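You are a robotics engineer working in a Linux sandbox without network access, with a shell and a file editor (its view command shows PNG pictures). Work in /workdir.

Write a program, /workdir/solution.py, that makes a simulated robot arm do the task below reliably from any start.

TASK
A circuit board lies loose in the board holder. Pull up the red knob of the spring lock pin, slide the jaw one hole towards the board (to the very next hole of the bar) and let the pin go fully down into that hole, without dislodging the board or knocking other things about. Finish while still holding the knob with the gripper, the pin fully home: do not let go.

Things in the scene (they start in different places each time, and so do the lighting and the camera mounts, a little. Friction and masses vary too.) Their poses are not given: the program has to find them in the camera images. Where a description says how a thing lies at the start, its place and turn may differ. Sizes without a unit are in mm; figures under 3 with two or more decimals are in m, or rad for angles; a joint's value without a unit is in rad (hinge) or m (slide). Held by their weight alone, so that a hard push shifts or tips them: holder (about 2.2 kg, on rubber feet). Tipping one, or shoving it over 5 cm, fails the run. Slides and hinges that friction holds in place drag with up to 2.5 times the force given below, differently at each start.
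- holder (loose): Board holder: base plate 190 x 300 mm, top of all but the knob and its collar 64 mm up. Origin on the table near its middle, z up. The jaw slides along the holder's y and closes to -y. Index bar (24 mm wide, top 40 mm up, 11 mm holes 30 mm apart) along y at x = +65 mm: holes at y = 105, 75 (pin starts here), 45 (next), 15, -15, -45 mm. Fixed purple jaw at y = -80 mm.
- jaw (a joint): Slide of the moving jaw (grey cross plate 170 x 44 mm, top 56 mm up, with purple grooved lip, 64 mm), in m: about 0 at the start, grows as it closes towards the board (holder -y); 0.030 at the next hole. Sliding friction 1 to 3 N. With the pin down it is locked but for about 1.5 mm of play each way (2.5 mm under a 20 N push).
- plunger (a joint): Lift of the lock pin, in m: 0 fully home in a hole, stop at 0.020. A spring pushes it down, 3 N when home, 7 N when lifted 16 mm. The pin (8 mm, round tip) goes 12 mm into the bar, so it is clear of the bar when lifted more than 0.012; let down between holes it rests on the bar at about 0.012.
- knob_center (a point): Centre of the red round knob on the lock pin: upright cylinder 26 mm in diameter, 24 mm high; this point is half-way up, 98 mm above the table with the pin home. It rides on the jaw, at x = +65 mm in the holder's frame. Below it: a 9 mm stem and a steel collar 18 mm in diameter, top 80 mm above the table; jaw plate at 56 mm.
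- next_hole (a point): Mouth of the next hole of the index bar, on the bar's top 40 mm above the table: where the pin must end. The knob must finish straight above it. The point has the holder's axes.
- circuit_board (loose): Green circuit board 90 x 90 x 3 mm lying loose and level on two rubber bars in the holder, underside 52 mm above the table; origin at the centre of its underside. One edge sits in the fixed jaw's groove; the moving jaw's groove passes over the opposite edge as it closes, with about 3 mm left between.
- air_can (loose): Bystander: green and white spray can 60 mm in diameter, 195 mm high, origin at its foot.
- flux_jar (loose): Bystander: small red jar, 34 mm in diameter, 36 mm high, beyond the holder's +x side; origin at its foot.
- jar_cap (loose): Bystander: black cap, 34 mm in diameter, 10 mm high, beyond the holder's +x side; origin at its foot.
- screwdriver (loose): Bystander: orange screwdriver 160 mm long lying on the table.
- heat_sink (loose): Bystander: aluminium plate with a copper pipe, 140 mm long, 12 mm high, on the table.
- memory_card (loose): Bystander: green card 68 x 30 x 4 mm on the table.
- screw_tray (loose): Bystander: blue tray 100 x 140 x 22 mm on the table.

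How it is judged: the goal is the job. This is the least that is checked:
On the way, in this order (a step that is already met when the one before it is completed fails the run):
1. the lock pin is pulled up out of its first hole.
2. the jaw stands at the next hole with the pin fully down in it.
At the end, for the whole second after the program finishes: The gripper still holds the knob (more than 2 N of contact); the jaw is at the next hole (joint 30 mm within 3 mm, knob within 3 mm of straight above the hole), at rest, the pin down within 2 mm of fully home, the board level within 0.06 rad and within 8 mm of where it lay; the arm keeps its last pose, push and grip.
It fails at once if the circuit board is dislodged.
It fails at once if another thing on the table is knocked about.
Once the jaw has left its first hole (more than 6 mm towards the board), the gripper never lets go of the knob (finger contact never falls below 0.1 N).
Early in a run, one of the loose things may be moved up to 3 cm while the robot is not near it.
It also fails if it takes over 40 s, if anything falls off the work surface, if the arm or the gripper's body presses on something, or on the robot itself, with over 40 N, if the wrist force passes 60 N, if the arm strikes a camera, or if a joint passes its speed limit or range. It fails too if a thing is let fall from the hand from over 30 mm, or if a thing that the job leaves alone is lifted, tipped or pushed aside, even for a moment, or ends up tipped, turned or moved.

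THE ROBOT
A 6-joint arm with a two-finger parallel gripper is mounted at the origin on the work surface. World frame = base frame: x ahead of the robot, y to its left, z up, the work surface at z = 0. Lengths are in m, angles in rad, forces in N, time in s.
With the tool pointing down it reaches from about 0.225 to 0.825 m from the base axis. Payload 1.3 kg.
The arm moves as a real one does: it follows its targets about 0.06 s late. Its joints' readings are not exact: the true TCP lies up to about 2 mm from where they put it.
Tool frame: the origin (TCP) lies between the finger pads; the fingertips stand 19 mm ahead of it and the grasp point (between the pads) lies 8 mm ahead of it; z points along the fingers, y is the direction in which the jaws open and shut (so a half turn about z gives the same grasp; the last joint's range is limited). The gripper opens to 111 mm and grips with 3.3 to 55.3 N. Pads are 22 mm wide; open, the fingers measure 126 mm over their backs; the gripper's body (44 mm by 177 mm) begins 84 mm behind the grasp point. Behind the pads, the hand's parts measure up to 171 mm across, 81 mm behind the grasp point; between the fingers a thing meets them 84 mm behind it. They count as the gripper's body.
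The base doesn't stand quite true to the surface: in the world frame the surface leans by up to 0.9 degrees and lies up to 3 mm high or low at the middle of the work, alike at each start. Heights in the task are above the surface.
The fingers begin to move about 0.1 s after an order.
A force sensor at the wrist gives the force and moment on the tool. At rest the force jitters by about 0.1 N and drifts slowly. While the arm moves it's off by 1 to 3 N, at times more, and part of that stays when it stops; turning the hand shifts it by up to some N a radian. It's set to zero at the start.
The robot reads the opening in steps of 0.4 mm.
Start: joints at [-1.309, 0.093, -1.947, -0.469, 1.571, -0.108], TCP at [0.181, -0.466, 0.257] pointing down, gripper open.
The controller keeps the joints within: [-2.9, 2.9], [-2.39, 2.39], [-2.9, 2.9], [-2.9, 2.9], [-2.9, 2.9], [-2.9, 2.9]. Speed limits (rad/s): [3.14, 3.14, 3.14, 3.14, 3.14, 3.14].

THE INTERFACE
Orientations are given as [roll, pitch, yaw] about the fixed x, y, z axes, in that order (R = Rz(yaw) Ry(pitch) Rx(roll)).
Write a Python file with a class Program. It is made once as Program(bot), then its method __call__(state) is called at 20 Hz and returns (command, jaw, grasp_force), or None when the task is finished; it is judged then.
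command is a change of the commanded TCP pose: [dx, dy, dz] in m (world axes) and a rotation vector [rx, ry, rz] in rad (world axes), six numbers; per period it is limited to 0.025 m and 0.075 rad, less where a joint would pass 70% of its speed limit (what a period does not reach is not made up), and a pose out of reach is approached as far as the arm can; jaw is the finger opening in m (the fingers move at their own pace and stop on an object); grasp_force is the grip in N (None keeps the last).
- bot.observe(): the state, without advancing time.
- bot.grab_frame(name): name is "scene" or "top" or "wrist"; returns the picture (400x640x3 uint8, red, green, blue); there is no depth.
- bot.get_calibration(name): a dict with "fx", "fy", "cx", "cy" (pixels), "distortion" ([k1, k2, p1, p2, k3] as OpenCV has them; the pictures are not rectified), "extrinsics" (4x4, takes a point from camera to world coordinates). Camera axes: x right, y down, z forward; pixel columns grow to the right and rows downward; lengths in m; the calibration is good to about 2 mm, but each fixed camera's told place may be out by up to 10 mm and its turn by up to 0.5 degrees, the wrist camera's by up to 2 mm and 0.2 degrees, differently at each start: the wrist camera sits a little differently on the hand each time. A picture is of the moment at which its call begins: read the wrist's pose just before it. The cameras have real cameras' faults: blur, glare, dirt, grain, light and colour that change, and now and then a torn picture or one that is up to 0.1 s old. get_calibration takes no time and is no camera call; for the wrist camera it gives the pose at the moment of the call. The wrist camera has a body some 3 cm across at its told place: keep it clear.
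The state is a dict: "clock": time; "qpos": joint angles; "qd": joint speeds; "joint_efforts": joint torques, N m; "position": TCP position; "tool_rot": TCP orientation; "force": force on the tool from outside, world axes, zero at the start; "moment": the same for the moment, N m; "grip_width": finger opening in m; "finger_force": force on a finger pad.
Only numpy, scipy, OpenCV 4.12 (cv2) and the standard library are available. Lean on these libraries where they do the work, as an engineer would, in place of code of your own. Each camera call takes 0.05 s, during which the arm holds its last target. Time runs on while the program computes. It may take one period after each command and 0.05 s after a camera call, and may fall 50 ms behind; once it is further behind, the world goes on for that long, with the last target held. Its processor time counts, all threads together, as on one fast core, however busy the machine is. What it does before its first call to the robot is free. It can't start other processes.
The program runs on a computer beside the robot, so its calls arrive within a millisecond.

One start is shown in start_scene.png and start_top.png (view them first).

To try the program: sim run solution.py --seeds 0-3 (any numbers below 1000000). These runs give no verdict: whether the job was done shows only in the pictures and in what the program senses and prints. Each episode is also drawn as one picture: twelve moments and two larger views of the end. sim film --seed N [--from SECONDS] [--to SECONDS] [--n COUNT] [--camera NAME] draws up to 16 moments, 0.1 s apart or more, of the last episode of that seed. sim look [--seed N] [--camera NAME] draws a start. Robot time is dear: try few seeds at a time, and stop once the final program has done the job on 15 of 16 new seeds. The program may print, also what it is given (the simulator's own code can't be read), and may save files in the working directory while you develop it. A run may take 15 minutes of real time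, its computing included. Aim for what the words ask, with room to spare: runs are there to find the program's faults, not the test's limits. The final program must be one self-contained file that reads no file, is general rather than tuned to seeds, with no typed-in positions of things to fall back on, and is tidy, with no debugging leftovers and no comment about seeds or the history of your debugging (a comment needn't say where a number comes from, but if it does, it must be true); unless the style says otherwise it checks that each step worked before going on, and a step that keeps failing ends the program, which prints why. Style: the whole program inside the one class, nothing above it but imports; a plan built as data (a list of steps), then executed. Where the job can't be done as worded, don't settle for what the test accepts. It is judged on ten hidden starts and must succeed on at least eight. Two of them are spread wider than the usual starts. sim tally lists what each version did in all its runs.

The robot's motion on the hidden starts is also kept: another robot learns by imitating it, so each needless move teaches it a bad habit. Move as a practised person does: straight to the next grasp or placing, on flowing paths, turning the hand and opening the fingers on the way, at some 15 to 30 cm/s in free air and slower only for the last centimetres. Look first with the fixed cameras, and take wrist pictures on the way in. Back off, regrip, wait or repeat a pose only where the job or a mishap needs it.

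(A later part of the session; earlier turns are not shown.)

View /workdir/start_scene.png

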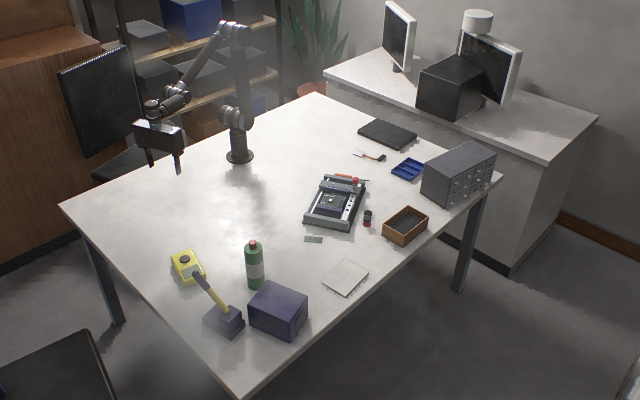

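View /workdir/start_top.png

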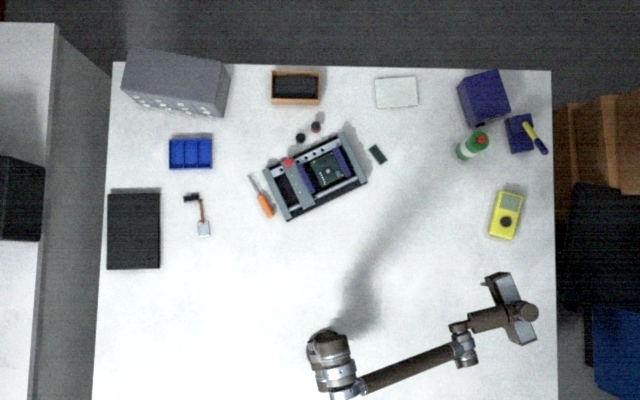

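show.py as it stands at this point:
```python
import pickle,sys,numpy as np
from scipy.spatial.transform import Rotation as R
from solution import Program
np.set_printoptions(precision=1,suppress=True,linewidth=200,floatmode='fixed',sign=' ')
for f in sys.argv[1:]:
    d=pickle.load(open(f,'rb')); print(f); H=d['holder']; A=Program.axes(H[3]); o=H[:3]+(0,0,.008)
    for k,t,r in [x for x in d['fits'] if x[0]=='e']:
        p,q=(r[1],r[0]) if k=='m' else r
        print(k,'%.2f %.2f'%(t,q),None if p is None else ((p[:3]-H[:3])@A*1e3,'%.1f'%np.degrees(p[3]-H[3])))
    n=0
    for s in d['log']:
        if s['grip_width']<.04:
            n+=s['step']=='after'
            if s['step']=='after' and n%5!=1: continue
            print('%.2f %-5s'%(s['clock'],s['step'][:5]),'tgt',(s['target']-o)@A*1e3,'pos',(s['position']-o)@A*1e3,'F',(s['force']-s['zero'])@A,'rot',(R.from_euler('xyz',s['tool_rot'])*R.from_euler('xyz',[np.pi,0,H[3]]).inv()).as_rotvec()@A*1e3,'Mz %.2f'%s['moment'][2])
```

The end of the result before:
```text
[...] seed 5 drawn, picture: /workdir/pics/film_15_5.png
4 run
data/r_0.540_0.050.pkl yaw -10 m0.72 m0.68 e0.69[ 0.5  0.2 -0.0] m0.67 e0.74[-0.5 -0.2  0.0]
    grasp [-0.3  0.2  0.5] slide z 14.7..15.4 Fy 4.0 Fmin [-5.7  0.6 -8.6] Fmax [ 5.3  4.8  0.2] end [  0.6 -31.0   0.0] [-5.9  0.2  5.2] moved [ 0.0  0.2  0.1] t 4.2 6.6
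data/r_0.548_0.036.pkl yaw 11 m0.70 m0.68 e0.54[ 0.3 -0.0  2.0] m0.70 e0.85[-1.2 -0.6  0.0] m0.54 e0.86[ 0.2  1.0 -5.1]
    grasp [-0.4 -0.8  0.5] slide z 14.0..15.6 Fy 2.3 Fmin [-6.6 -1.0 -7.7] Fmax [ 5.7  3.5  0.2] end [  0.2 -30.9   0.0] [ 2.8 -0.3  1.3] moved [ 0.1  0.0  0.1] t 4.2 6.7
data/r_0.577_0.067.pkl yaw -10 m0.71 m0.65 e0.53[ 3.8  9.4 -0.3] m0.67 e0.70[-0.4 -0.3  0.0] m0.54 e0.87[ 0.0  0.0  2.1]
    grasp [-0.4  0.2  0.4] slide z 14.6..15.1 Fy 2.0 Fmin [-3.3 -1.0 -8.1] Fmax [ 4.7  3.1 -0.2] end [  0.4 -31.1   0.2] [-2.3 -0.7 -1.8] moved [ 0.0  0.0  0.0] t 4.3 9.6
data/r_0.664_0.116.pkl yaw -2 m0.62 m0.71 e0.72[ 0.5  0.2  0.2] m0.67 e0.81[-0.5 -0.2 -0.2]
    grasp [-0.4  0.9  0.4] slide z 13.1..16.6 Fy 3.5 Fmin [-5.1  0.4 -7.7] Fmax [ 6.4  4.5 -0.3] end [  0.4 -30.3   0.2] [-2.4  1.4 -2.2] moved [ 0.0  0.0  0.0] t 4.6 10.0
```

```bash
cd /workdir; python3 show.py data/r_0.664_0.116.pkl | head -75 | cut -c1-110
```

View /workdir/pics/film_15_4.png

```bash
cd /workdir; cat solution.py
```

```text
data/r_0.664_0.116.pkl
e 2.77 0.72 (array([ 0.5,  0.2,  0.2]), '0.1')
e 3.17 0.81 (array([-0.5, -0.2, -0.2]), '-0.1')
4.47 take  tgt [ 0.0  0.0  0.0] pos [-0.4 -0.3  0.7] F [-0.2  0.6  0.5] rot [ 0.0  0.7  4.0] Mz 0.01
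4.52 take  tgt [ 0.0  0.0  0.0] pos [-0.4  0.3  0.4] F [-0.7  1.9  0.4] rot [ 3.3  0.6  3.8] Mz 0.02
4.57 take  tgt [ 0.0  0.0  0.0] pos [-0.4  0.9  0.4] F [ 1.1  0.3 -0.8] rot [ 0.3 -0.3  3.3] Mz 0.02
4.62 pull  tgt [ 1.2 -2.0  3.4] pos [-0.4  0.9  0.4] F [ 0.7  0.9 -0.5] rot [ 2.0  0.1  2.6] Mz 0.05
4.67 pull  tgt [ 2.0 -2.7  6.2] pos [-0.4  0.9  0.4] F [ 0.8  0.8 -0.5] rot [ 1.7 -0.0  2.7] Mz 0.03
4.72 pull  tgt [ 2.4 -3.3  7.7] pos [-0.4  0.9  0.4] F [ 1.0  0.4 -0.3] rot [ 0.6 -0.2  3.0] Mz 0.03
4.77 pull  tgt [ 2.1 -2.4  8.9] pos [-0.4  0.8  0.4] F [ 3.0  2.0 -0.6] rot [ 3.5  1.4  2.5] Mz 0.02
4.82 pull  tgt [ 2.2 -1.4 11.1] pos [-0.5  0.8  0.5] F [ 6.4  2.6 -3.8] rot [ 3.1  3.2  2.8] Mz 0.03
4.87 pull  tgt [ 2.6 -1.2 13.5] pos [-0.5  0.8  1.2] F [ 6.3  3.1 -3.9] rot [ 3.5  4.8  2.6] Mz 0.04
4.92 pull  tgt [ 3.0 -1.1 16.0] pos [-0.5  0.8  2.7] F [ 6.0  2.9 -4.7] rot [ 2.8  5.8  2.8] Mz 0.03
4.97 pull  tgt [ 3.4 -0.9 18.3] pos [-0.4  0.8  4.5] F [ 5.1  3.2 -4.9] rot [ 3.1  6.7  2.7] Mz 0.03
5.02 pull  tgt [ 3.7 -0.8 20.2] pos [-0.4  0.9  6.3] F [ 5.5  3.2 -5.2] rot [ 2.7  7.3  2.8] Mz 0.01
5.07 pull  tgt [ 4.0 -0.7 21.7] pos [-0.4  0.9  8.0] F [ 5.2  3.5 -5.1] rot [ 2.9  7.7  2.7] Mz 0.02
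5.12 pull  tgt [ 4.3 -0.6 23.0] pos [-0.4  0.9  9.4] F [ 5.5  3.1 -5.4] rot [ 2.7  7.9  2.8] Mz 0.01
5.17 pull  tgt [ 4.5 -0.5 23.9] pos [-0.3  0.9 10.5] F [ 5.4  2.6 -5.4] rot [ 2.7  8.1  2.6] Mz 0.03
5.22 pull  tgt [ 4.8 -0.4 24.8] pos [-0.3  0.9 11.3] F [ 5.0  2.5 -5.6] rot [ 2.6  8.2  2.4] Mz 0.03
5.27 pull  tgt [ 5.2 -0.5 25.5] pos [-0.3  0.9 11.9] F [ 4.6  2.7 -5.9] rot [ 2.5  8.2  2.4] Mz 0.02
5.32 pull  tgt [ 5.5 -0.5 26.0] pos [-0.3  0.9 12.3] F [ 4.4  2.7 -6.2] rot [ 2.5  8.0  2.4] Mz 0.03
5.37 slide tgt [ 5.5 -2.5 25.9] pos [-0.3  0.9 12.6] F [ 4.2  2.6 -6.4] rot [ 2.3  7.6  2.4] Mz 0.03
5.42 slide tgt [ 5.3 -3.8 25.8] pos [-0.3  0.9 12.8] F [ 4.5  2.7 -6.5] rot [ 2.4  7.4  2.4] Mz 0.03
5.47 slide tgt [ 5.1 -5.4 25.8] pos [-0.3  0.9 13.1] F [ 4.3  3.0 -7.0] rot [ 2.7  7.1  2.3] Mz 0.04
5.52 slide tgt [ 5.0 -7.4 25.7] pos [-0.3  0.8 13.5] F [ 3.4  3.4 -6.7] rot [ 4.2  6.8  2.8] Mz 0.02
5.57 slide tgt [ 4.9 -9.5 25.2] pos [-0.2  0.4 13.9] F [ 2.7  3.3 -7.0] rot [ 4.5  6.3  2.9] Mz 0.03
5.62 slide tgt [  4.7 -11.8  24.2] pos [-0.2 -0.7 14.6] F [ 0.9  3.8 -7.4] rot [ 5.1  5.6  2.9] Mz 0.02
5.67 slide tgt [  4.2 -14.0  23.0] pos [-0.1 -2.8 15.5] F [-1.1  3.5 -7.3] rot [ 4.2  4.0  2.8] Mz 0.03
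5.72 slide tgt [  4.0 -15.9  22.5] pos [-0.1 -5.5 16.0] F [-1.3  4.5 -6.7] rot [ 3.0  2.8  2.7] Mz 0.04
5.77 slide tgt [  3.7 -17.5  21.9] pos [-0.0 -8.7 16.2] F [-1.9  4.0 -6.7] rot [ 1.6  1.8  2.3] Mz 0.03
5.82 slide tgt [  3.3 -18.9  20.8] pos [  0.0 -11.7  16.5] F [-2.9  3.0 -6.0] rot [ 0.4  0.7  2.1] Mz 0.04
5.87 slide tgt [  2.9 -20.0  19.8] pos [  0.1 -14.4  16.9] F [-3.9  2.8 -6.5] rot [-0.3 -0.5  2.1] Mz 0.02
5.97 slide tgt [  2.5 -20.7  18.7] pos [  0.1 -18.0  17.0] F [-5.1  2.8 -7.1] rot [-1.9 -1.5  2.1] Mz 0.04
6.02 slide tgt [  2.1 -21.6  17.6] pos [  0.1 -18.7  17.0] F [-4.5  3.8 -7.2] rot [-1.0 -2.3  2.2] Mz 0.03
6.07 slide tgt [  1.7 -22.6  16.5] pos [  0.1 -19.6  16.6] F [-3.1  3.4 -7.2] rot [-1.1 -2.8  2.2] Mz 0.01
6.12 slide tgt [  1.4 -23.7  15.7] pos [  0.1 -20.9  16.4] F [-3.3  3.8 -7.7] rot [-1.3 -3.4  2.1] Mz 0.03
6.17 slide tgt [  1.1 -24.9  15.1] pos [  0.1 -22.1  16.1] F [-3.3  3.6 -7.0] rot [-1.2 -3.6  2.1] Mz 0.03
6.22 slide tgt [  0.8 -26.1  14.8] pos [  0.1 -23.3  15.8] F [-3.8  3.6 -7.0] rot [-1.2 -3.7  2.1] Mz 0.03
6.27 slide tgt [  0.4 -27.2  14.5] pos [  0.1 -24.7  15.6] F [-3.6  4.1 -7.4] rot [-1.2 -3.7  2.1] Mz 0.04
6.32 slide tgt [ -0.0 -28.0  14.2] pos [  0.1 -26.1  15.3] F [-3.5  3.8 -7.4] rot [-1.3 -3.5  2.1] Mz 0.04
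6.37 seat  tgt [ -0.5 -28.6  11.2] pos [  0.2 -27.5  15.1] F [-2.3  3.6 -7.1] rot [-1.3 -3.3  2.1] Mz 0.03
6.47 seat  tgt [ -0.8 -28.3   8.4] pos [  0.2 -29.4  14.8] F [-1.9  3.1 -7.0] rot [-1.5 -2.7  2.1] Mz 0.05
6.52 seat  tgt [ -1.0 -27.8   6.7] pos [  0.2 -29.4  14.7] F [-1.9  3.5 -6.8] rot [-0.5 -3.3  2.1] Mz 0.03
6.57 seat  tgt [ -1.0 -27.5   5.5] pos [  0.2 -29.4  14.6] F [-1.7  3.3 -6.8] rot [-0.4 -4.4  2.1] Mz 0.03
6.62 seat  tgt [ -1.2 -27.4   3.8] pos [  0.2 -29.4  14.1] F [-2.7  3.3 -6.3] rot [-0.2 -5.2  2.1] Mz 0.04
6.67 seat  tgt [ -1.1 -27.1   2.5] pos [  0.1 -29.4  12.6] F [-1.6  3.1 -5.5] rot [ 0.1 -5.1  2.1] Mz 0.02
6.72 seat  tgt [ -1.2 -26.8   1.2] pos [  0.1 -29.4  10.6] F [-2.7  2.3 -4.7] rot [ 0.3 -4.7  2.0] Mz 0.06
6.77 seat  tgt [ -1.3 -26.5  -0.1] pos [  0.1 -29.4   8.5] F [-3.4  1.8 -5.2] rot [ 0.4 -4.1  1.6] Mz 0.04
6.82 seat  tgt [ -1.3 -26.4  -1.0] pos [  0.1 -29.5   6.5] F [-2.8  2.1 -4.6] rot [ 0.6 -3.6  1.3] Mz 0.04
6.87 seat  tgt [ -1.2 -26.5  -1.8] pos [  0.1 -29.5   4.6] F [-2.6  2.8 -5.0] rot [ 0.7 -3.1  1.0] Mz 0.08
6.92 seat  tgt [ -1.2 -26.5  -2.2] pos [  0.1 -29.5   3.0] F [-2.8  2.0 -4.2] rot [ 0.9 -2.7  0.8] Mz 0.07
6.97 seat  tgt [ -1.1 -26.7  -2.4] pos [  0.1 -29.5   1.8] F [-2.6  2.1 -4.1] rot [ 1.1 -2.3  0.6] Mz 0.08
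7.02 seat  tgt [ -1.0 -26.8  -1.8] pos [  0.0 -29.5   0.9] F [-2.3  1.8 -3.7] rot [ 1.3 -2.1  0.4] Mz 0.09
7.07 seat  tgt [ -0.8 -27.1  -0.8] pos [  0.1 -29.5   0.6] F [-3.2  1.5 -3.1] rot [ 1.5 -2.1  0.3] Mz 0.08
7.12 seat  tgt [ -0.8 -27.3  -0.1] pos [  0.1 -29.5   0.6] F [-3.3  1.3 -2.6] rot [ 1.6 -2.4  0.3] Mz 0.10
7.17 seat  tgt [ -0.8 -27.5   0.3] pos [  0.0 -29.5   0.6] F [-3.1  1.4 -2.3] rot [ 1.9 -2.5  0.2] Mz 0.08
7.22 seat  tgt [ -0.8 -27.8   0.4] pos [  0.0 -29.5   0.6] F [-2.6  1.1 -2.3] rot [ 2.0 -2.7  0.2] Mz 0.09
7.27 seat  tgt [ -0.7 -28.0   0.4] pos [  0.0 -29.5   0.6] F [-2.3  1.0 -2.3] rot [ 2.3 -2.7  0.1] Mz 0.10
7.32 seat  tgt [ -0.5 -28.2   0.5] pos [  0.0 -29.5   0.6] F [-2.4  1.1 -2.2] rot [ 2.4 -2.7  0.1] Mz 0.12
7.37 seat  tgt [ -0.3 -28.4   0.7] pos [  0.0 -29.5   0.6] F [-2.3  0.9 -2.3] rot [ 2.5 -2.7  0.1] Mz 0.08
7.42 seat  tgt [ -0.1 -28.6   0.9] pos [  0.0 -29.5   0.6] F [-2.5  0.9 -2.3] rot [ 2.6 -2.7  0.0] Mz 0.09
7.47 seat  tgt [  0.1 -28.7   0.9] pos [  0.0 -29.5   0.6] F [-2.4  0.8 -2.3] rot [ 2.7 -2.7  0.0] Mz 0.10
7.52 seat  tgt [  0.3 -28.8   1.0] pos [  0.0 -29.5   0.6] F [-2.4  0.8 -2.3] rot [ 2.8 -2.6 -0.0] Mz 0.09
7.57 seat  tgt [  0.4 -28.9   1.0] pos [  0.0 -29.5   0.6] F [-2.5  0.7 -2.2] rot [ 2.9 -2.6  0.3] Mz 0.10
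7.62 seat  tgt [  0.6 -29.0   0.9] pos [  0.0 -29.5   0.6] F [-2.5  0.5 -2.3] rot [ 3.0 -2.6  0.6] Mz 0.07
7.67 seat  tgt [  0.6 -29.1   0.9] pos [  0.0 -29.5   0.6] F [-2.6  0.7 -2.3] rot [ 3.0 -2.6  0.9] Mz 0.09
7.72 seat  tgt [  0.7 -29.1   0.8] pos [  0.0 -29.5   0.6] F [-2.5  0.6 -2.3] rot [ 3.1 -2.6  1.1] Mz 0.09
7.77 seat  tgt [  0.6 -29.2   0.7] pos [  0.0 -29.5   0.6] F [-2.5  0.6 -2.3] rot [ 3.1 -2.6  1.3] Mz 0.08
7.82 seat  tgt [  0.6 -29.2   0.6] pos [  0.0 -29.5   0.6] F [-2.5  0.6 -2.3] rot [ 3.1 -2.6  1.4] Mz 0.08
7.87 seat  tgt [  0.6 -29.3   0.5] pos [  0.0 -29.5   0.6] F [-2.5  0.6 -2.3] rot [ 3.1 -2.6  1.6] Mz 0.07
7.92 seat  tgt [  0.6 -29.3   0.4] pos [  0.0 -29.4   0.6] F [-2.4  0.6 -2.3] rot [ 3.2 -2.6  1.7] Mz 0.06
7.97 seat  tgt [  0.5 -29.3   0.3] pos [  0.0 -29.4   0.6] F [-2.4  0.7 -2.3] rot [ 3.2 -2.6  1.8] Mz 0.04
8.02 seat  tgt [  0.5 -29.4   0.2] pos [  0.0 -29.4   0.6] F [-2.5  0.7 -2.2] rot [ 3.2 -2.6  1.8] Mz 0.06
8.07 seat  tgt [  0.4 -29.4   0.1] pos [  0.0 -29.5   0.6] F [-2.5  0.6 -2.2] rot [ 3.2 -2.6  1.9] Mz 0.06
8.12 seat  tgt [  0.4 -29.4   0.1] pos [  0.0 -29.5   0.6] F [-2.5  0.5 -2.3] rot [ 3.2 -2.6  1.9] Mz 0.06
Exception ignored on flushing sys.stdout:
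BrokenPipeError: [Errno 32] Broken pipe
```

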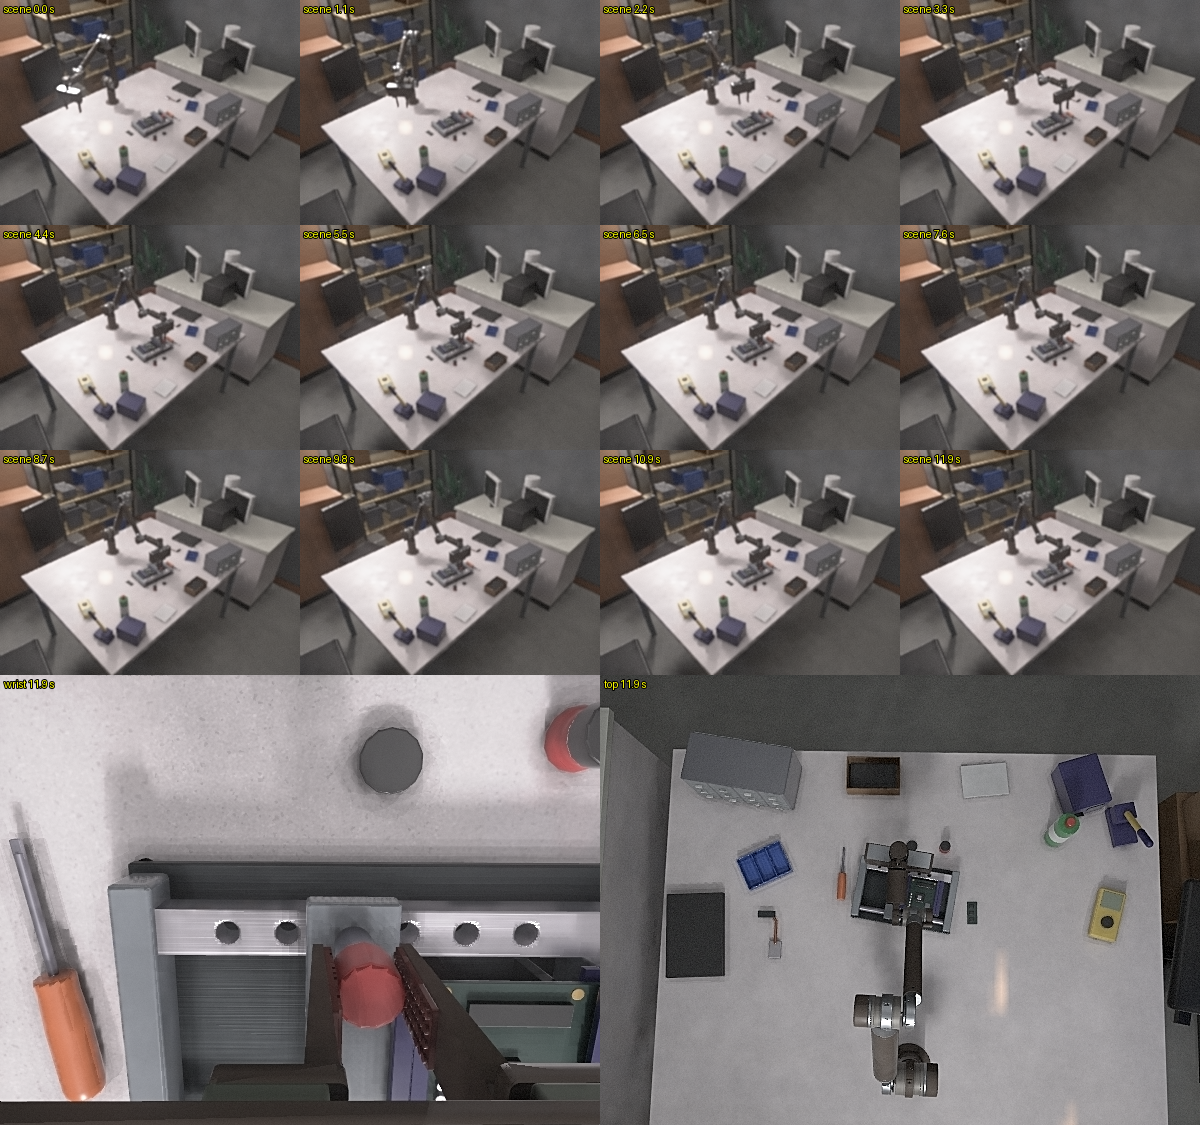

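```text
import cv2
import numpy as np
from scipy.optimize import least_squares
from scipy.spatial.transform import Rotation


class Program:
    """Pulls the holder's lock pin, slides the jaw one hole and seats the pin again.

    A holder pose is (x, y, z, yaw): the knob's centre with the pin home, and the holder's turn.
    Model points have the holder's axes and that centre as their origin.
    """

    PERIOD = 0.05
    START_TARGET = (0.181, -0.466, 0.257)
    GRASP_AHEAD = 0.008
    OPENING = 0.060
    GRIP_FORCE = 30.0

    # Each joint's axis and its offset from the joint before, with all joints at zero.
    JOINTS = (((0, 0, 1), (0, 0, 0)), ((0, 1, 0), (0, 0, 0.206)), ((0, -1, 0), (0, 0, 0.411)),
              ((0, 1, 0), (0, 0, 0.337)), ((0, 0, 1), (0, 0.054, 0)), ((0, -1, 0), (0, 0, 0.158)))
    JOINT_FRICTION = np.array([1.6, 6.5, 2.8, 1.1])
    JOINT_STIFFNESS = np.array([500.0, 1400.0, 1000.0, 420.0])
    STEADYING_FORCE = np.array([0.7, 0.0, 0.0])

    KNOB_MM = np.array([65.0, 75.0, 98.0])
    KNOB_RADIUS = 0.013
    KNOB_HALF_HEIGHT = 0.012
    HOLE_RADIUS = 0.0055
    HOLE_PITCH = 0.030
    BAR_TOP = -0.058
    HOLES_MM = (105, 75, 45, 15, -15, -45)
    OPEN_HOLES_MM = (105, 15, -15, -45)
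    PIN_DEPTH = 0.012
    CLEAR_LIFT = 0.012
    LIFT = 0.0145
    MAX_SLIP = 0.022

    # The holder from above, in painting order: x range, y range, height (mm), colour.
    FACES = (
        ((-110, 110), (-140, 180), 0, (190, 190, 190)),
        ((-95, 95), (-125, 160), 15, (35, 35, 35)),
        ((-65, -53), (-100, 138), 38, (130, 130, 130)),
        ((53, 77), (-100, 138), 40, (170, 170, 170)),
        ((-88, 88), (138, 158), 58, (135, 140, 145)),
        ((-88, 88), (-118, -98), 58, (135, 140, 145)),
        ((-45, 45), (-78, 12), 55, (45, 80, 62)),
        ((-85, 85), (53, 97), 56, (135, 140, 145)),
        ((-50, 50), (36, 53), 64, (75, 65, 130)),
        ((-50, 50), (-92, -72), 64, (75, 65, 130)),
        ((54, 76), (64, 86), 110, (210, 50, 50)),
    )
    MIN_LIKENESS = 0.35
    SURE_LIKENESS = 0.5
    FINGERTIP_ROW = 232

    def __init__(self, bot):
        cv2.setNumThreads(1)
        self.bot = bot
        self.face_points, self.face_features = self.face_model()
        self.state = None
        self.holder = None
        self.sightings = []
        self.target = np.array(self.START_TARGET)
        self.target_yaw = None
        self.pace = np.zeros(3)
        self.jaw, self.grip = self.OPENING, self.GRIP_FORCE
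        self.force_zero = np.zeros(3)
        self.home = None
        self.descent_torque = np.zeros(4)
        self.lift, self.slip, self.aim_off = self.LIFT, 0.0, 0.0
        self.search = iter((0.0035, -0.0035, 0.0))
        # Each step is a generator of commands that returns None, or what went wrong.
        # Columns: name, step, tries, what to do before trying again.
        self.plan = [
            ("find the holder", self.find_holder, 4, None),
            ("take the knob", self.take_knob, 3, self.back_off),
            ("pull the pin up", self.pull_pin, 2, self.retake_knob),
            ("slide the jaw", self.slide_jaw, 2, self.lift_higher),
            ("seat the pin", self.seat_pin, 4, self.shift_pin),
        ]
        self.commands = self.execute()

    def __call__(self, state):
        self.state = state
        return next(self.commands, None)

    def execute(self):
        self.target_yaw = self.state["tool_rot"][2]
        for name, step, tries, recover in self.plan:
            for attempt in range(1, tries + 1):
                fault = yield from step()
                if fault is None:
                    break
                print(f"{name}, try {attempt} of {tries}: {fault}")
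                if attempt == tries:
                    print(f"Stopped: could not {name}.")
                    return
                fault = (yield from recover()) if recover else None
                if fault:
                    print(f"Stopped: could not {name}: {fault}.")
                    return
        print("Done: the pin is home in the next hole and the knob is still held.")

    # ---- Vision ----

    @staticmethod
    def features(rgb):
        """Brightness, red against green, and blue against yellow."""
        r, g, b = np.moveaxis(rgb, -1, 0)
        total = r + g + b + 40
        return np.stack([np.sqrt(total), (r - g) / total, (b - (r + g) / 2) / total], -1)

    @staticmethod
    def redness(rgb):
        r, g, b = np.moveaxis(rgb, -1, 0)
        return (r - g) / (r + g + b + 40)

    def face_model(self):
        x, y = np.meshgrid(np.arange(-104, 110, 9.0), np.arange(-134, 180, 9.0))
        points = np.column_stack([x.ravel(), y.ravel(), np.zeros(x.size)])
        colours = np.zeros_like(points)
        for (x0, x1), (y0, y1), height, colour in self.FACES:
            inside = np.all((points[:, :2] >= (x0, y0)) & (points[:, :2] <= (x1, y1)), axis=1)
            points[inside, 2], colours[inside] = height, colour
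        return (points - self.KNOB_MM) / 1000, self.features(colours)

    @staticmethod
    def axes(yaw):
        c, s = np.cos(yaw), np.sin(yaw)
        return np.array([[c, -s, 0], [s, c, 0], [0, 0, 1]])

    def place(self, points, pose):
        return points @ self.axes(pose[3]).T + pose[:3]

    @staticmethod
    def project(points, camera):
        pose = camera["extrinsics"]
        local = (points - pose[:3, 3]) @ pose[:3, :3]
        depth = np.maximum(local[..., 2:], 1e-3)
        return local[..., :2] / depth * (camera["fx"], camera["fy"]) + (camera["cx"], camera["cy"])

    def sample(self, image, camera, points):
        """The image's values at a 2D array of world points; NaN outside the picture."""
        pixels = self.project(points, camera).astype(np.float32)
        return cv2.remap(image, pixels, None, cv2.INTER_LINEAR, borderValue=(np.nan,) * 3)

    def photograph(self, name):
        camera = self.bot.get_calibration(name)
        image = self.bot.grab_frame(name)
        if np.any(camera["distortion"]):
            matrix = np.array([[camera["fx"], 0, camera["cx"]], [0, camera["fy"], camera["cy"]], [0, 0, 1]])
            image = cv2.undistort(image, matrix, np.asarray(camera["distortion"]))
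        return self.balance(image), camera

    @staticmethod
    def balance(image):
        """Evens out exposure and tint by making the table light grey, and softens the grain."""
        table = np.percentile(image[::8, ::8].reshape(-1, 3), 75, axis=0).clip(5)
        return cv2.GaussianBlur(image * (190 / table).astype(np.float32), (0, 0), 0.8)

    def red_spots(self, image, camera, centre, reach, count):
        """The most knob-like red spots within reach of centre, as knob centres."""
        cell = 0.002
        steps = np.arange(-reach, reach, cell)
        x, y = np.meshgrid(centre[0] + steps, centre[1] + steps)
        tops = np.stack([x, y, np.full_like(x, centre[2] + self.KNOB_HALF_HEIGHT)], -1)
        red = np.nan_to_num(self.sample(self.redness(image), camera, tops))
        spot = cv2.GaussianBlur(red, (0, 0), 0.007 / cell) - cv2.GaussianBlur(red, (0, 0), 0.014 / cell)
        peaks = (spot == cv2.dilate(spot, np.ones((11, 11)))) & (spot > 0)
        return tops[peaks][np.argsort(-spot[peaks])[:count]] - (0, 0, self.KNOB_HALF_HEIGHT)

    def match_holder(self, image, camera, knobs, yaws):
        """The likeness and pose of the best match of the painted model over these knobs and turns."""
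        turned = np.stack([self.face_points @ self.axes(yaw).T for yaw in yaws])
        best = (0.0, None)
        for knob in knobs:
            seen = self.features(self.sample(image, camera, turned + knob))
            valid = np.isfinite(seen)
            count = valid.sum(1, keepdims=True).clip(1)
            a, b = (np.where(valid, f, 0) for f in (seen, self.face_features))
            a, b = ((f - f.sum(1, keepdims=True) / count) * valid for f in (a, b))
            correlation = (a * b).sum(1) / np.sqrt((a * a).sum(1) * (b * b).sum(1) + 1e-12)
            likeness = correlation.mean(1) * (valid.mean((1, 2)) > 0.25)
            if likeness.max() > best[0]:
                best = (likeness.max(), np.append(knob, yaws[likeness.argmax()]))
        return best

    def edge_model(self, camera, pose):
        """Edge points, their normals (to the darker or less red side) and which are the knob's."""
        angles = np.linspace(0, 2 * np.pi, 16, endpoint=False)
        ring = np.column_stack([np.cos(angles), np.sin(angles), np.zeros(16)])
        points, normals = [], []
        for y in self.OPEN_HOLES_MM:
            points.append(((65, y, 40) - self.KNOB_MM) / 1000 + self.HOLE_RADIUS * ring)
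            normals.append(-ring)
        bar_edge = np.array([(53, y, 40) for y in (*range(-55, 25, 8), 108, 116, 124)])
        points.append((bar_edge - self.KNOB_MM) / 1000)
        normals.append(np.tile((-1, 0, 0), (len(bar_edge), 1)))
        # The knob's outline is its top rim, but its bottom rim where the side faces the camera.
        eye = (camera["extrinsics"][:3, 3] - pose[:3]) @ self.axes(pose[3])
        rim = self.KNOB_RADIUS * ring
        rim[:, 2] = np.where(ring @ eye > self.KNOB_RADIUS, -1, 1) * self.KNOB_HALF_HEIGHT
        points, normals = np.vstack(points + [rim]), np.vstack(normals + [ring])
        return points, normals, np.arange(len(points)) >= len(points) - len(rim)

    def fit_edges(self, image, camera, pose):
        """Refines a pose on the holes, the bar and the knob; also gives the share of edges that fit."""
        bright, red = np.sqrt(image.sum(2)), self.redness(image)
        points, normals, on_knob = self.edge_model(camera, pose)
        for reach in (0.006, 0.004, 0.002):
            offsets = np.linspace(-reach, reach, 41)
            rays = self.place(points[:, None] + offsets[:, None] * normals[:, None], pose)
            profiles = np.where(on_knob[:, None], self.sample(red, camera, rays), self.sample(bright, camera, rays))
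            drop = np.nan_to_num(profiles[:, :-4] - profiles[:, 4:])
            found = self.project(rays[np.arange(len(rays)), drop.argmax(1) + 2], camera)
            across = self.project(rays[:, -1], camera) - self.project(rays[:, 0], camera)
            across /= np.linalg.norm(across, axis=1, keepdims=True)
            usable = drop.max(1) > 0

            def misses(trial):
                return ((self.project(self.place(points, trial), camera) - found) * across).sum(1) * usable

            pose = least_squares(misses, pose, loss="soft_l1", f_scale=0.5, x_scale=(1, 1, 3, 10), max_nfev=8).x
        return pose, np.mean(usable & (np.abs(misses(pose)) < 1.2))

    def look_closely(self):
        """Takes a wrist picture and, if the holder is clear in it, updates the holder's pose."""
        image, camera = self.photograph("wrist")
        image = image[:self.FINGERTIP_ROW]
        knobs = self.red_spots(image, camera, self.holder, 0.07, 3)
        likeness, pose = self.match_holder(image, camera, knobs, self.holder[3] + np.radians(np.arange(-24, 25, 2)))
        if likeness < self.MIN_LIKENESS:
            return False
        pose, share = self.fit_edges(image, camera, pose)
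        if share < 0.5 or abs(pose[2] - self.KNOB_MM[2] / 1000) > 0.012:
            return False
        self.sightings.append(pose)
        self.holder = np.median(self.sightings[-3:], axis=0)
        return True

    def sightings_agree(self):
        """Whether the last two wrist pictures agree, as they do unless one is stale or torn."""
        recent = self.sightings[-2:]
        return len(recent) == 2 and np.linalg.norm(recent[0][:3] - recent[1][:3]) < 0.0015

    def measure_slip(self):
        """Updates how far the holder itself has slid along its y, if the holes beside the hand are clear."""
        x, y, _ = (self.state["position"] - self.holder[:3]) @ self.axes(self.holder[3])
        image, camera = self.photograph("wrist")
        along = y + np.append(np.arange(-0.135, -0.040, 0.0005), np.arange(0.025, 0.075, 0.0005))
        lanes, along_lanes = np.meshgrid(self.travel()[0] + np.array([-0.0085, 0.0085, -0.002, 0.002]), along)
        points = np.stack([lanes, along_lanes, np.full_like(lanes, self.BAR_TOP)], -1)
        bright = self.sample(np.sqrt(image.sum(2)), camera, self.place(points, self.holder))
        darkness = np.nan_to_num(bright @ (1, 1, -1, -1))
        shifts = np.arange(-0.040, 0.015, 0.00025)
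        holes = np.add.outer(shifts, (np.array(self.HOLES_MM) - self.KNOB_MM[1]) / 1000)
        apart = np.abs(holes[..., None] - along).min(1)
        expected = np.clip((self.HOLE_RADIUS - apart) / 0.002, 0, 1)
        likeness = np.corrcoef(darkness, expected)[0, 1:]
        self.note = (shifts[likeness.argmax()], likeness.max(), likeness[np.abs(shifts - shifts[likeness.argmax()]) > 0.012].max())
        if likeness.max() > 0.6:
            self.slip = shifts[likeness.argmax()]
        return likeness.max() > 0.6

    # ---- Motion ----

    @staticmethod
    def ease(fraction):
        fraction = np.clip(fraction, 0, 1)
        return fraction * fraction * (3 - 2 * fraction)

    def command(self, position, yaw=None):
        """The command that takes the arm's target towards this position and turn."""
        step = position - self.target
        step *= min(1, 0.024 / (np.linalg.norm(step) + 1e-9))
        turn = 0.0 if yaw is None else np.clip(yaw - self.target_yaw, -0.07, 0.07)
        self.target = self.target + step
        self.target_yaw += turn
        return np.append(step, (0, 0, turn)), self.jaw, self.grip

    def jacobian(self):
        """TCP velocity and turn rate per joint speed."""
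        turn, origin, rows = np.eye(3), np.zeros(3), []
        for (axis, offset), angle in zip(self.JOINTS, self.state["qpos"]):
            origin = origin + turn @ offset
            rows.append([*np.cross(turn @ axis, self.state["position"] - origin), *(turn @ axis)])
            turn = turn @ Rotation.from_rotvec(angle * np.array(axis)).as_matrix()
        return np.transpose(rows)

    def guide(self, y=None, z=0.0, lean=False):
        """One period of carrying the knob towards (y, z), measured from where it was gripped.

        The hand gives way to force across the slide, and along it too if y is None. In contact the
        arm stops short of its target, so the error in its measured pose is fed back. With lean, the
        base joint takes up its backlash in readiness for the slide.
        """
        travel, load, frame = self.travel(), self.load(), self.axes(self.holder[3])
        latest = self.course[-1]
        gap = np.array([0, 0 if y is None else y - latest[1], z - latest[2]])
        self.pace += 0.5 * (np.clip(0.25 * gap, -0.0016, 0.0016) - self.pace)
        step = self.pace + 0.2 * (self.course[0] - travel)
        self.course = [latest, latest + self.pace]
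        yielding = np.clip(0.00006 * (load - self.STEADYING_FORCE), -0.001, 0.001)
        step[0] = yielding[0]
        if y is None:
            step[1] = yielding[1]
            self.course[0][1] = self.course[1][1] = travel[1]
        tilt = (self.upright * Rotation.from_euler("xyz", self.state["tool_rot"]).inv()).as_rotvec()
        jacobian = self.jacobian()
        joint_step = np.linalg.solve(jacobian, np.append(frame @ step, 0.15 * tilt))
        if lean:
            joint_step[0] -= 0.001 * np.dot(frame[:, 1], jacobian[:3, 0]) / np.linalg.norm(jacobian[:3, 0])
        joint_step[:4] += self.breakaway(joint_step[:4], jacobian[:3, :4].T @ frame @ load)
        # Under a light side load the servos work off their own error, so the lead is handed back.
        light = np.clip((5.0 - np.linalg.norm(load[:2])) / 1.5, 0, 1)
        joint_step[1:4] -= 0.12 * light * (self.joint_targets[0] - self.state["qpos"])[1:4]
        self.joint_targets = [self.joint_targets[1], self.joint_targets[1] + joint_step]
        motion = jacobian @ joint_step
        self.target = self.target + motion[:3]
        return motion, self.jaw, self.grip

    def breakaway(self, joint_step, outside_torque):
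        """Extra steps that bring the four big joints' torques to where friction lets them move."""
        spent = (self.state["joint_efforts"][:4] + outside_torque - self.weight_torque) / self.JOINT_FRICTION
        wanted = np.clip(joint_step / 0.0006, -1, 1)
        return 0.35 * (wanted - np.clip(spent, -1, 1)) * self.JOINT_FRICTION / self.JOINT_STIFFNESS

    def begin_guiding(self):
        self.home = self.state["position"].copy()
        self.upright = Rotation.from_euler("xyz", self.state["tool_rot"])
        self.course, self.pace = [np.zeros(3), np.zeros(3)], np.zeros(3)
        self.joint_targets = [self.state["qpos"].copy(), self.state["qpos"].copy()]
        descent = np.sign(np.linalg.solve(self.jacobian(), (0, 0, -1, 0, 0, 0)))[:4]
        self.weight_torque = self.descent_torque - descent * self.JOINT_FRICTION
        self.weight_torque[0] = 0.0

    def load(self):
        """The force on the tool, in the holder's axes."""
        return (self.state["force"] - self.force_zero) @ self.axes(self.holder[3])

    def follow_force_zero(self):
        self.force_zero += 0.3 * (self.state["force"] - self.force_zero)

    def travel(self):
        """How far the hand has carried the knob since gripping it, in the holder's axes."""
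        return (self.state["position"] - self.home) @ self.axes(self.holder[3])

    def hole_y(self):
        return self.slip - self.HOLE_PITCH + self.aim_off

    def holding(self):
        return abs(self.state["grip_width"] - 2 * self.KNOB_RADIUS) < 0.004 and self.state["finger_force"] > 10

    def grasp_position(self):
        return self.holder[:3] + (0, 0, self.GRASP_AHEAD)

    def hand_yaw(self):
        """The turn at which the fingers close along the slide, of the two the nearer to the arm's heading."""
        heading = np.arctan2(self.holder[1], self.holder[0])
        return heading + (self.holder[3] - heading + np.pi / 2) % np.pi - np.pi / 2

    def approach_path(self, start, end):
        """A level sweep that curves down onto end: times, points, and distances left to go."""
        corner = np.array([end[0], end[1], start[2]])
        span = np.linalg.norm(corner - start)
        bend = corner + (start - corner) * min(0.9, 0.17 / max(span, 1e-6))
        above = end + (0, 0, min(0.045, 0.8 * (start[2] - end[2])))
        u = np.linspace(0, 1, 60)[1:, None]
        points = np.vstack([start, start + u * (bend - start),
                            (1 - u) ** 2 * bend + 2 * u * (1 - u) * corner + u ** 2 * above,
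                            above + u * (end - above)])
        lengths = np.linalg.norm(np.diff(points, axis=0), axis=1)
        done = np.cumsum(lengths) - lengths / 2
        left = lengths.sum() - done
        speeds = np.min([np.full_like(done, 0.28), np.sqrt(2 * 0.7 * done),
                         np.sqrt(2 * 0.25 * left), 0.05 + 1.0 * left], axis=0)
        times = np.append(0, np.cumsum(lengths / speeds.clip(1e-4)))
        return times, points, lengths.sum() - np.append(0, np.cumsum(lengths))

    # ---- Steps ----

    def find_holder(self):
        best = (0.0, None)
        for name in ("top", "scene"):
            image, camera = self.photograph(name)
            knobs = self.red_spots(image, camera, (0.5, 0.0, self.KNOB_MM[2] / 1000), 0.46, 10)
            found = self.match_holder(image, camera, knobs, np.radians(np.arange(-180, 180, 5)))
            best = max(best, found, key=lambda match: match[0])
            if best[0] > self.SURE_LIKENESS:
                break
        if best[0] < self.MIN_LIKENESS:
            yield self.command(self.target)
            return "neither fixed camera shows it"
        self.holder = best[1]

    def take_knob(self):
        return (yield from self.reach()) or (yield from self.close_on_knob())

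    def reach(self):
        """Sweeps down around the knob, steering by wrist pictures taken on the way."""
        planned, start_yaw = self.grasp_position(), self.target_yaw
        times, points, left = self.approach_path(self.target, planned)
        turn_time = np.interp(-0.15, -left, times) + 0.3
        shift, drift, end_yaw = np.zeros(3), np.zeros(3), self.hand_yaw()
        self.sightings, next_look = [], 0.17
        for t in np.arange(0, times[-1], self.PERIOD) + self.PERIOD:
            to_go = np.interp(t, times, left)
            if 0.045 < to_go < next_look and not self.sightings_agree():
                next_look = to_go * (0.65 if self.look_closely() else 0.85)
            if to_go < 0.06 and not self.sightings:
                return "the wrist camera did not make out the knob"
            if to_go > 0.035:
                self.follow_force_zero()
            elif self.load()[2] > 10:
                return "the fingers met something on the way down"
            if to_go < 0.010:
                self.jaw = 0.0
            else:
                self.descent_torque += 0.3 * (self.state["joint_efforts"][:4] - self.descent_torque)
            drift += 0.45 * (self.grasp_position() - planned - drift)
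            shift += 0.45 * (drift - shift)
            end_yaw += 0.25 * (self.hand_yaw() - end_yaw)
            position = np.array([np.interp(t, times, axis) for axis in points.T]) + shift
            yield self.command(position, start_yaw + (end_yaw - start_yaw) * self.ease(t / turn_time))

    def close_on_knob(self):
        """Waits for the fingers, which close along the slide and so centre the hand on the knob."""
        for _ in range(30):
            if self.state["grip_width"] > 2 * self.KNOB_RADIUS + 0.010:
                self.follow_force_zero()
            gripped = self.holding()
            yield self.command(self.target)
            if gripped and self.holding():
                self.begin_guiding()
                return None
        return "the fingers did not close on the knob"

    def pull_pin(self):
        for _ in range(50):
            if not self.holding():
                return "the knob slipped out"
            if self.load()[2] < -14:
                return "the pin is stuck"
            if self.travel()[2] > self.CLEAR_LIFT:
                return None
            yield self.guide(z=self.lift, lean=self.load()[1] < 1.0)
        return "the pin did not come clear of the bar"

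    def slide_jaw(self):
        """Carries the raised pin over the next hole, checking half-way and on arrival that the holder stayed put."""
        look_within = self.HOLE_PITCH / 2
        for _ in range(100):
            if not self.holding():
                return "the knob slipped out"
            if abs(self.load()[1]) > 12:
                return "the jaw is blocked"
            if abs(self.hole_y() - self.travel()[1]) < look_within:
                self.measure_slip()
                if abs(self.slip) > self.MAX_SLIP:
                    return "the holder slides along with the jaw"
                if abs(self.hole_y() - self.travel()[1]) < 0.003:
                    return None
                look_within = 0.002
            yield self.guide(self.hole_y(), self.lift)
        return "the jaw did not reach the next hole"

    def seat_pin(self):
        """Lowers the knob until it bears on its collar; once in the hole, the pin leads the hand."""
        for _ in range(70):
            height = self.travel()[2]
            if self.load()[2] > (-1.0 if height < 0.001 else 6.0) or not self.holding():
                break
            yield self.guide(self.hole_y() if height > self.PIN_DEPTH - 0.004 else None, -0.0007)
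        self.pace = np.zeros(3)
        yield self.command(self.target)
        seen = self.measure_slip() or self.measure_slip()
        _, y, height = self.travel()
        if not self.holding():
            return "the knob slipped out"
        if height > 0.0015:
            return f"the pin stopped {height * 1000:.1f} mm short of home"
        if abs(self.slip - y - self.HOLE_PITCH) > 0.005:
            return f"the jaw has closed by {(self.slip - y) * 1000:.0f} mm, not by one hole"
        if not seen:
            print("The bar's holes were not clear in the last picture; going by the arm's travel.")
        return None

    # ---- Recoveries ----

    def back_off(self):
        """Lets go and rises for a fresh approach; only used while the jaw is at its first hole."""
        self.jaw = self.OPENING
        for _ in range(20):
            if self.state["grip_width"] > self.OPENING - 0.015:
                break
            yield self.command(self.target)
        start = self.target
        rise = np.array([0, 0, self.START_TARGET[2] - start[2]])
        for tick in range(1, 19):
            yield self.command(start + rise * self.ease(tick / 18))

    def retake_knob(self):
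        yield from self.back_off()
        return (yield from self.take_knob())

    def lift_higher(self):
        """Takes the side load off the pin and raises it nearly to its stop."""
        self.lift = self.LIFT + 0.002
        for _ in range(16):
            yield self.guide(z=self.lift)

    def shift_pin(self):
        """Lifts the pin off the bar and moves it to the next place to try."""
        self.aim_off = next(self.search)
        return (yield from self.pull_pin()) or (yield from self.slide_jaw())
```

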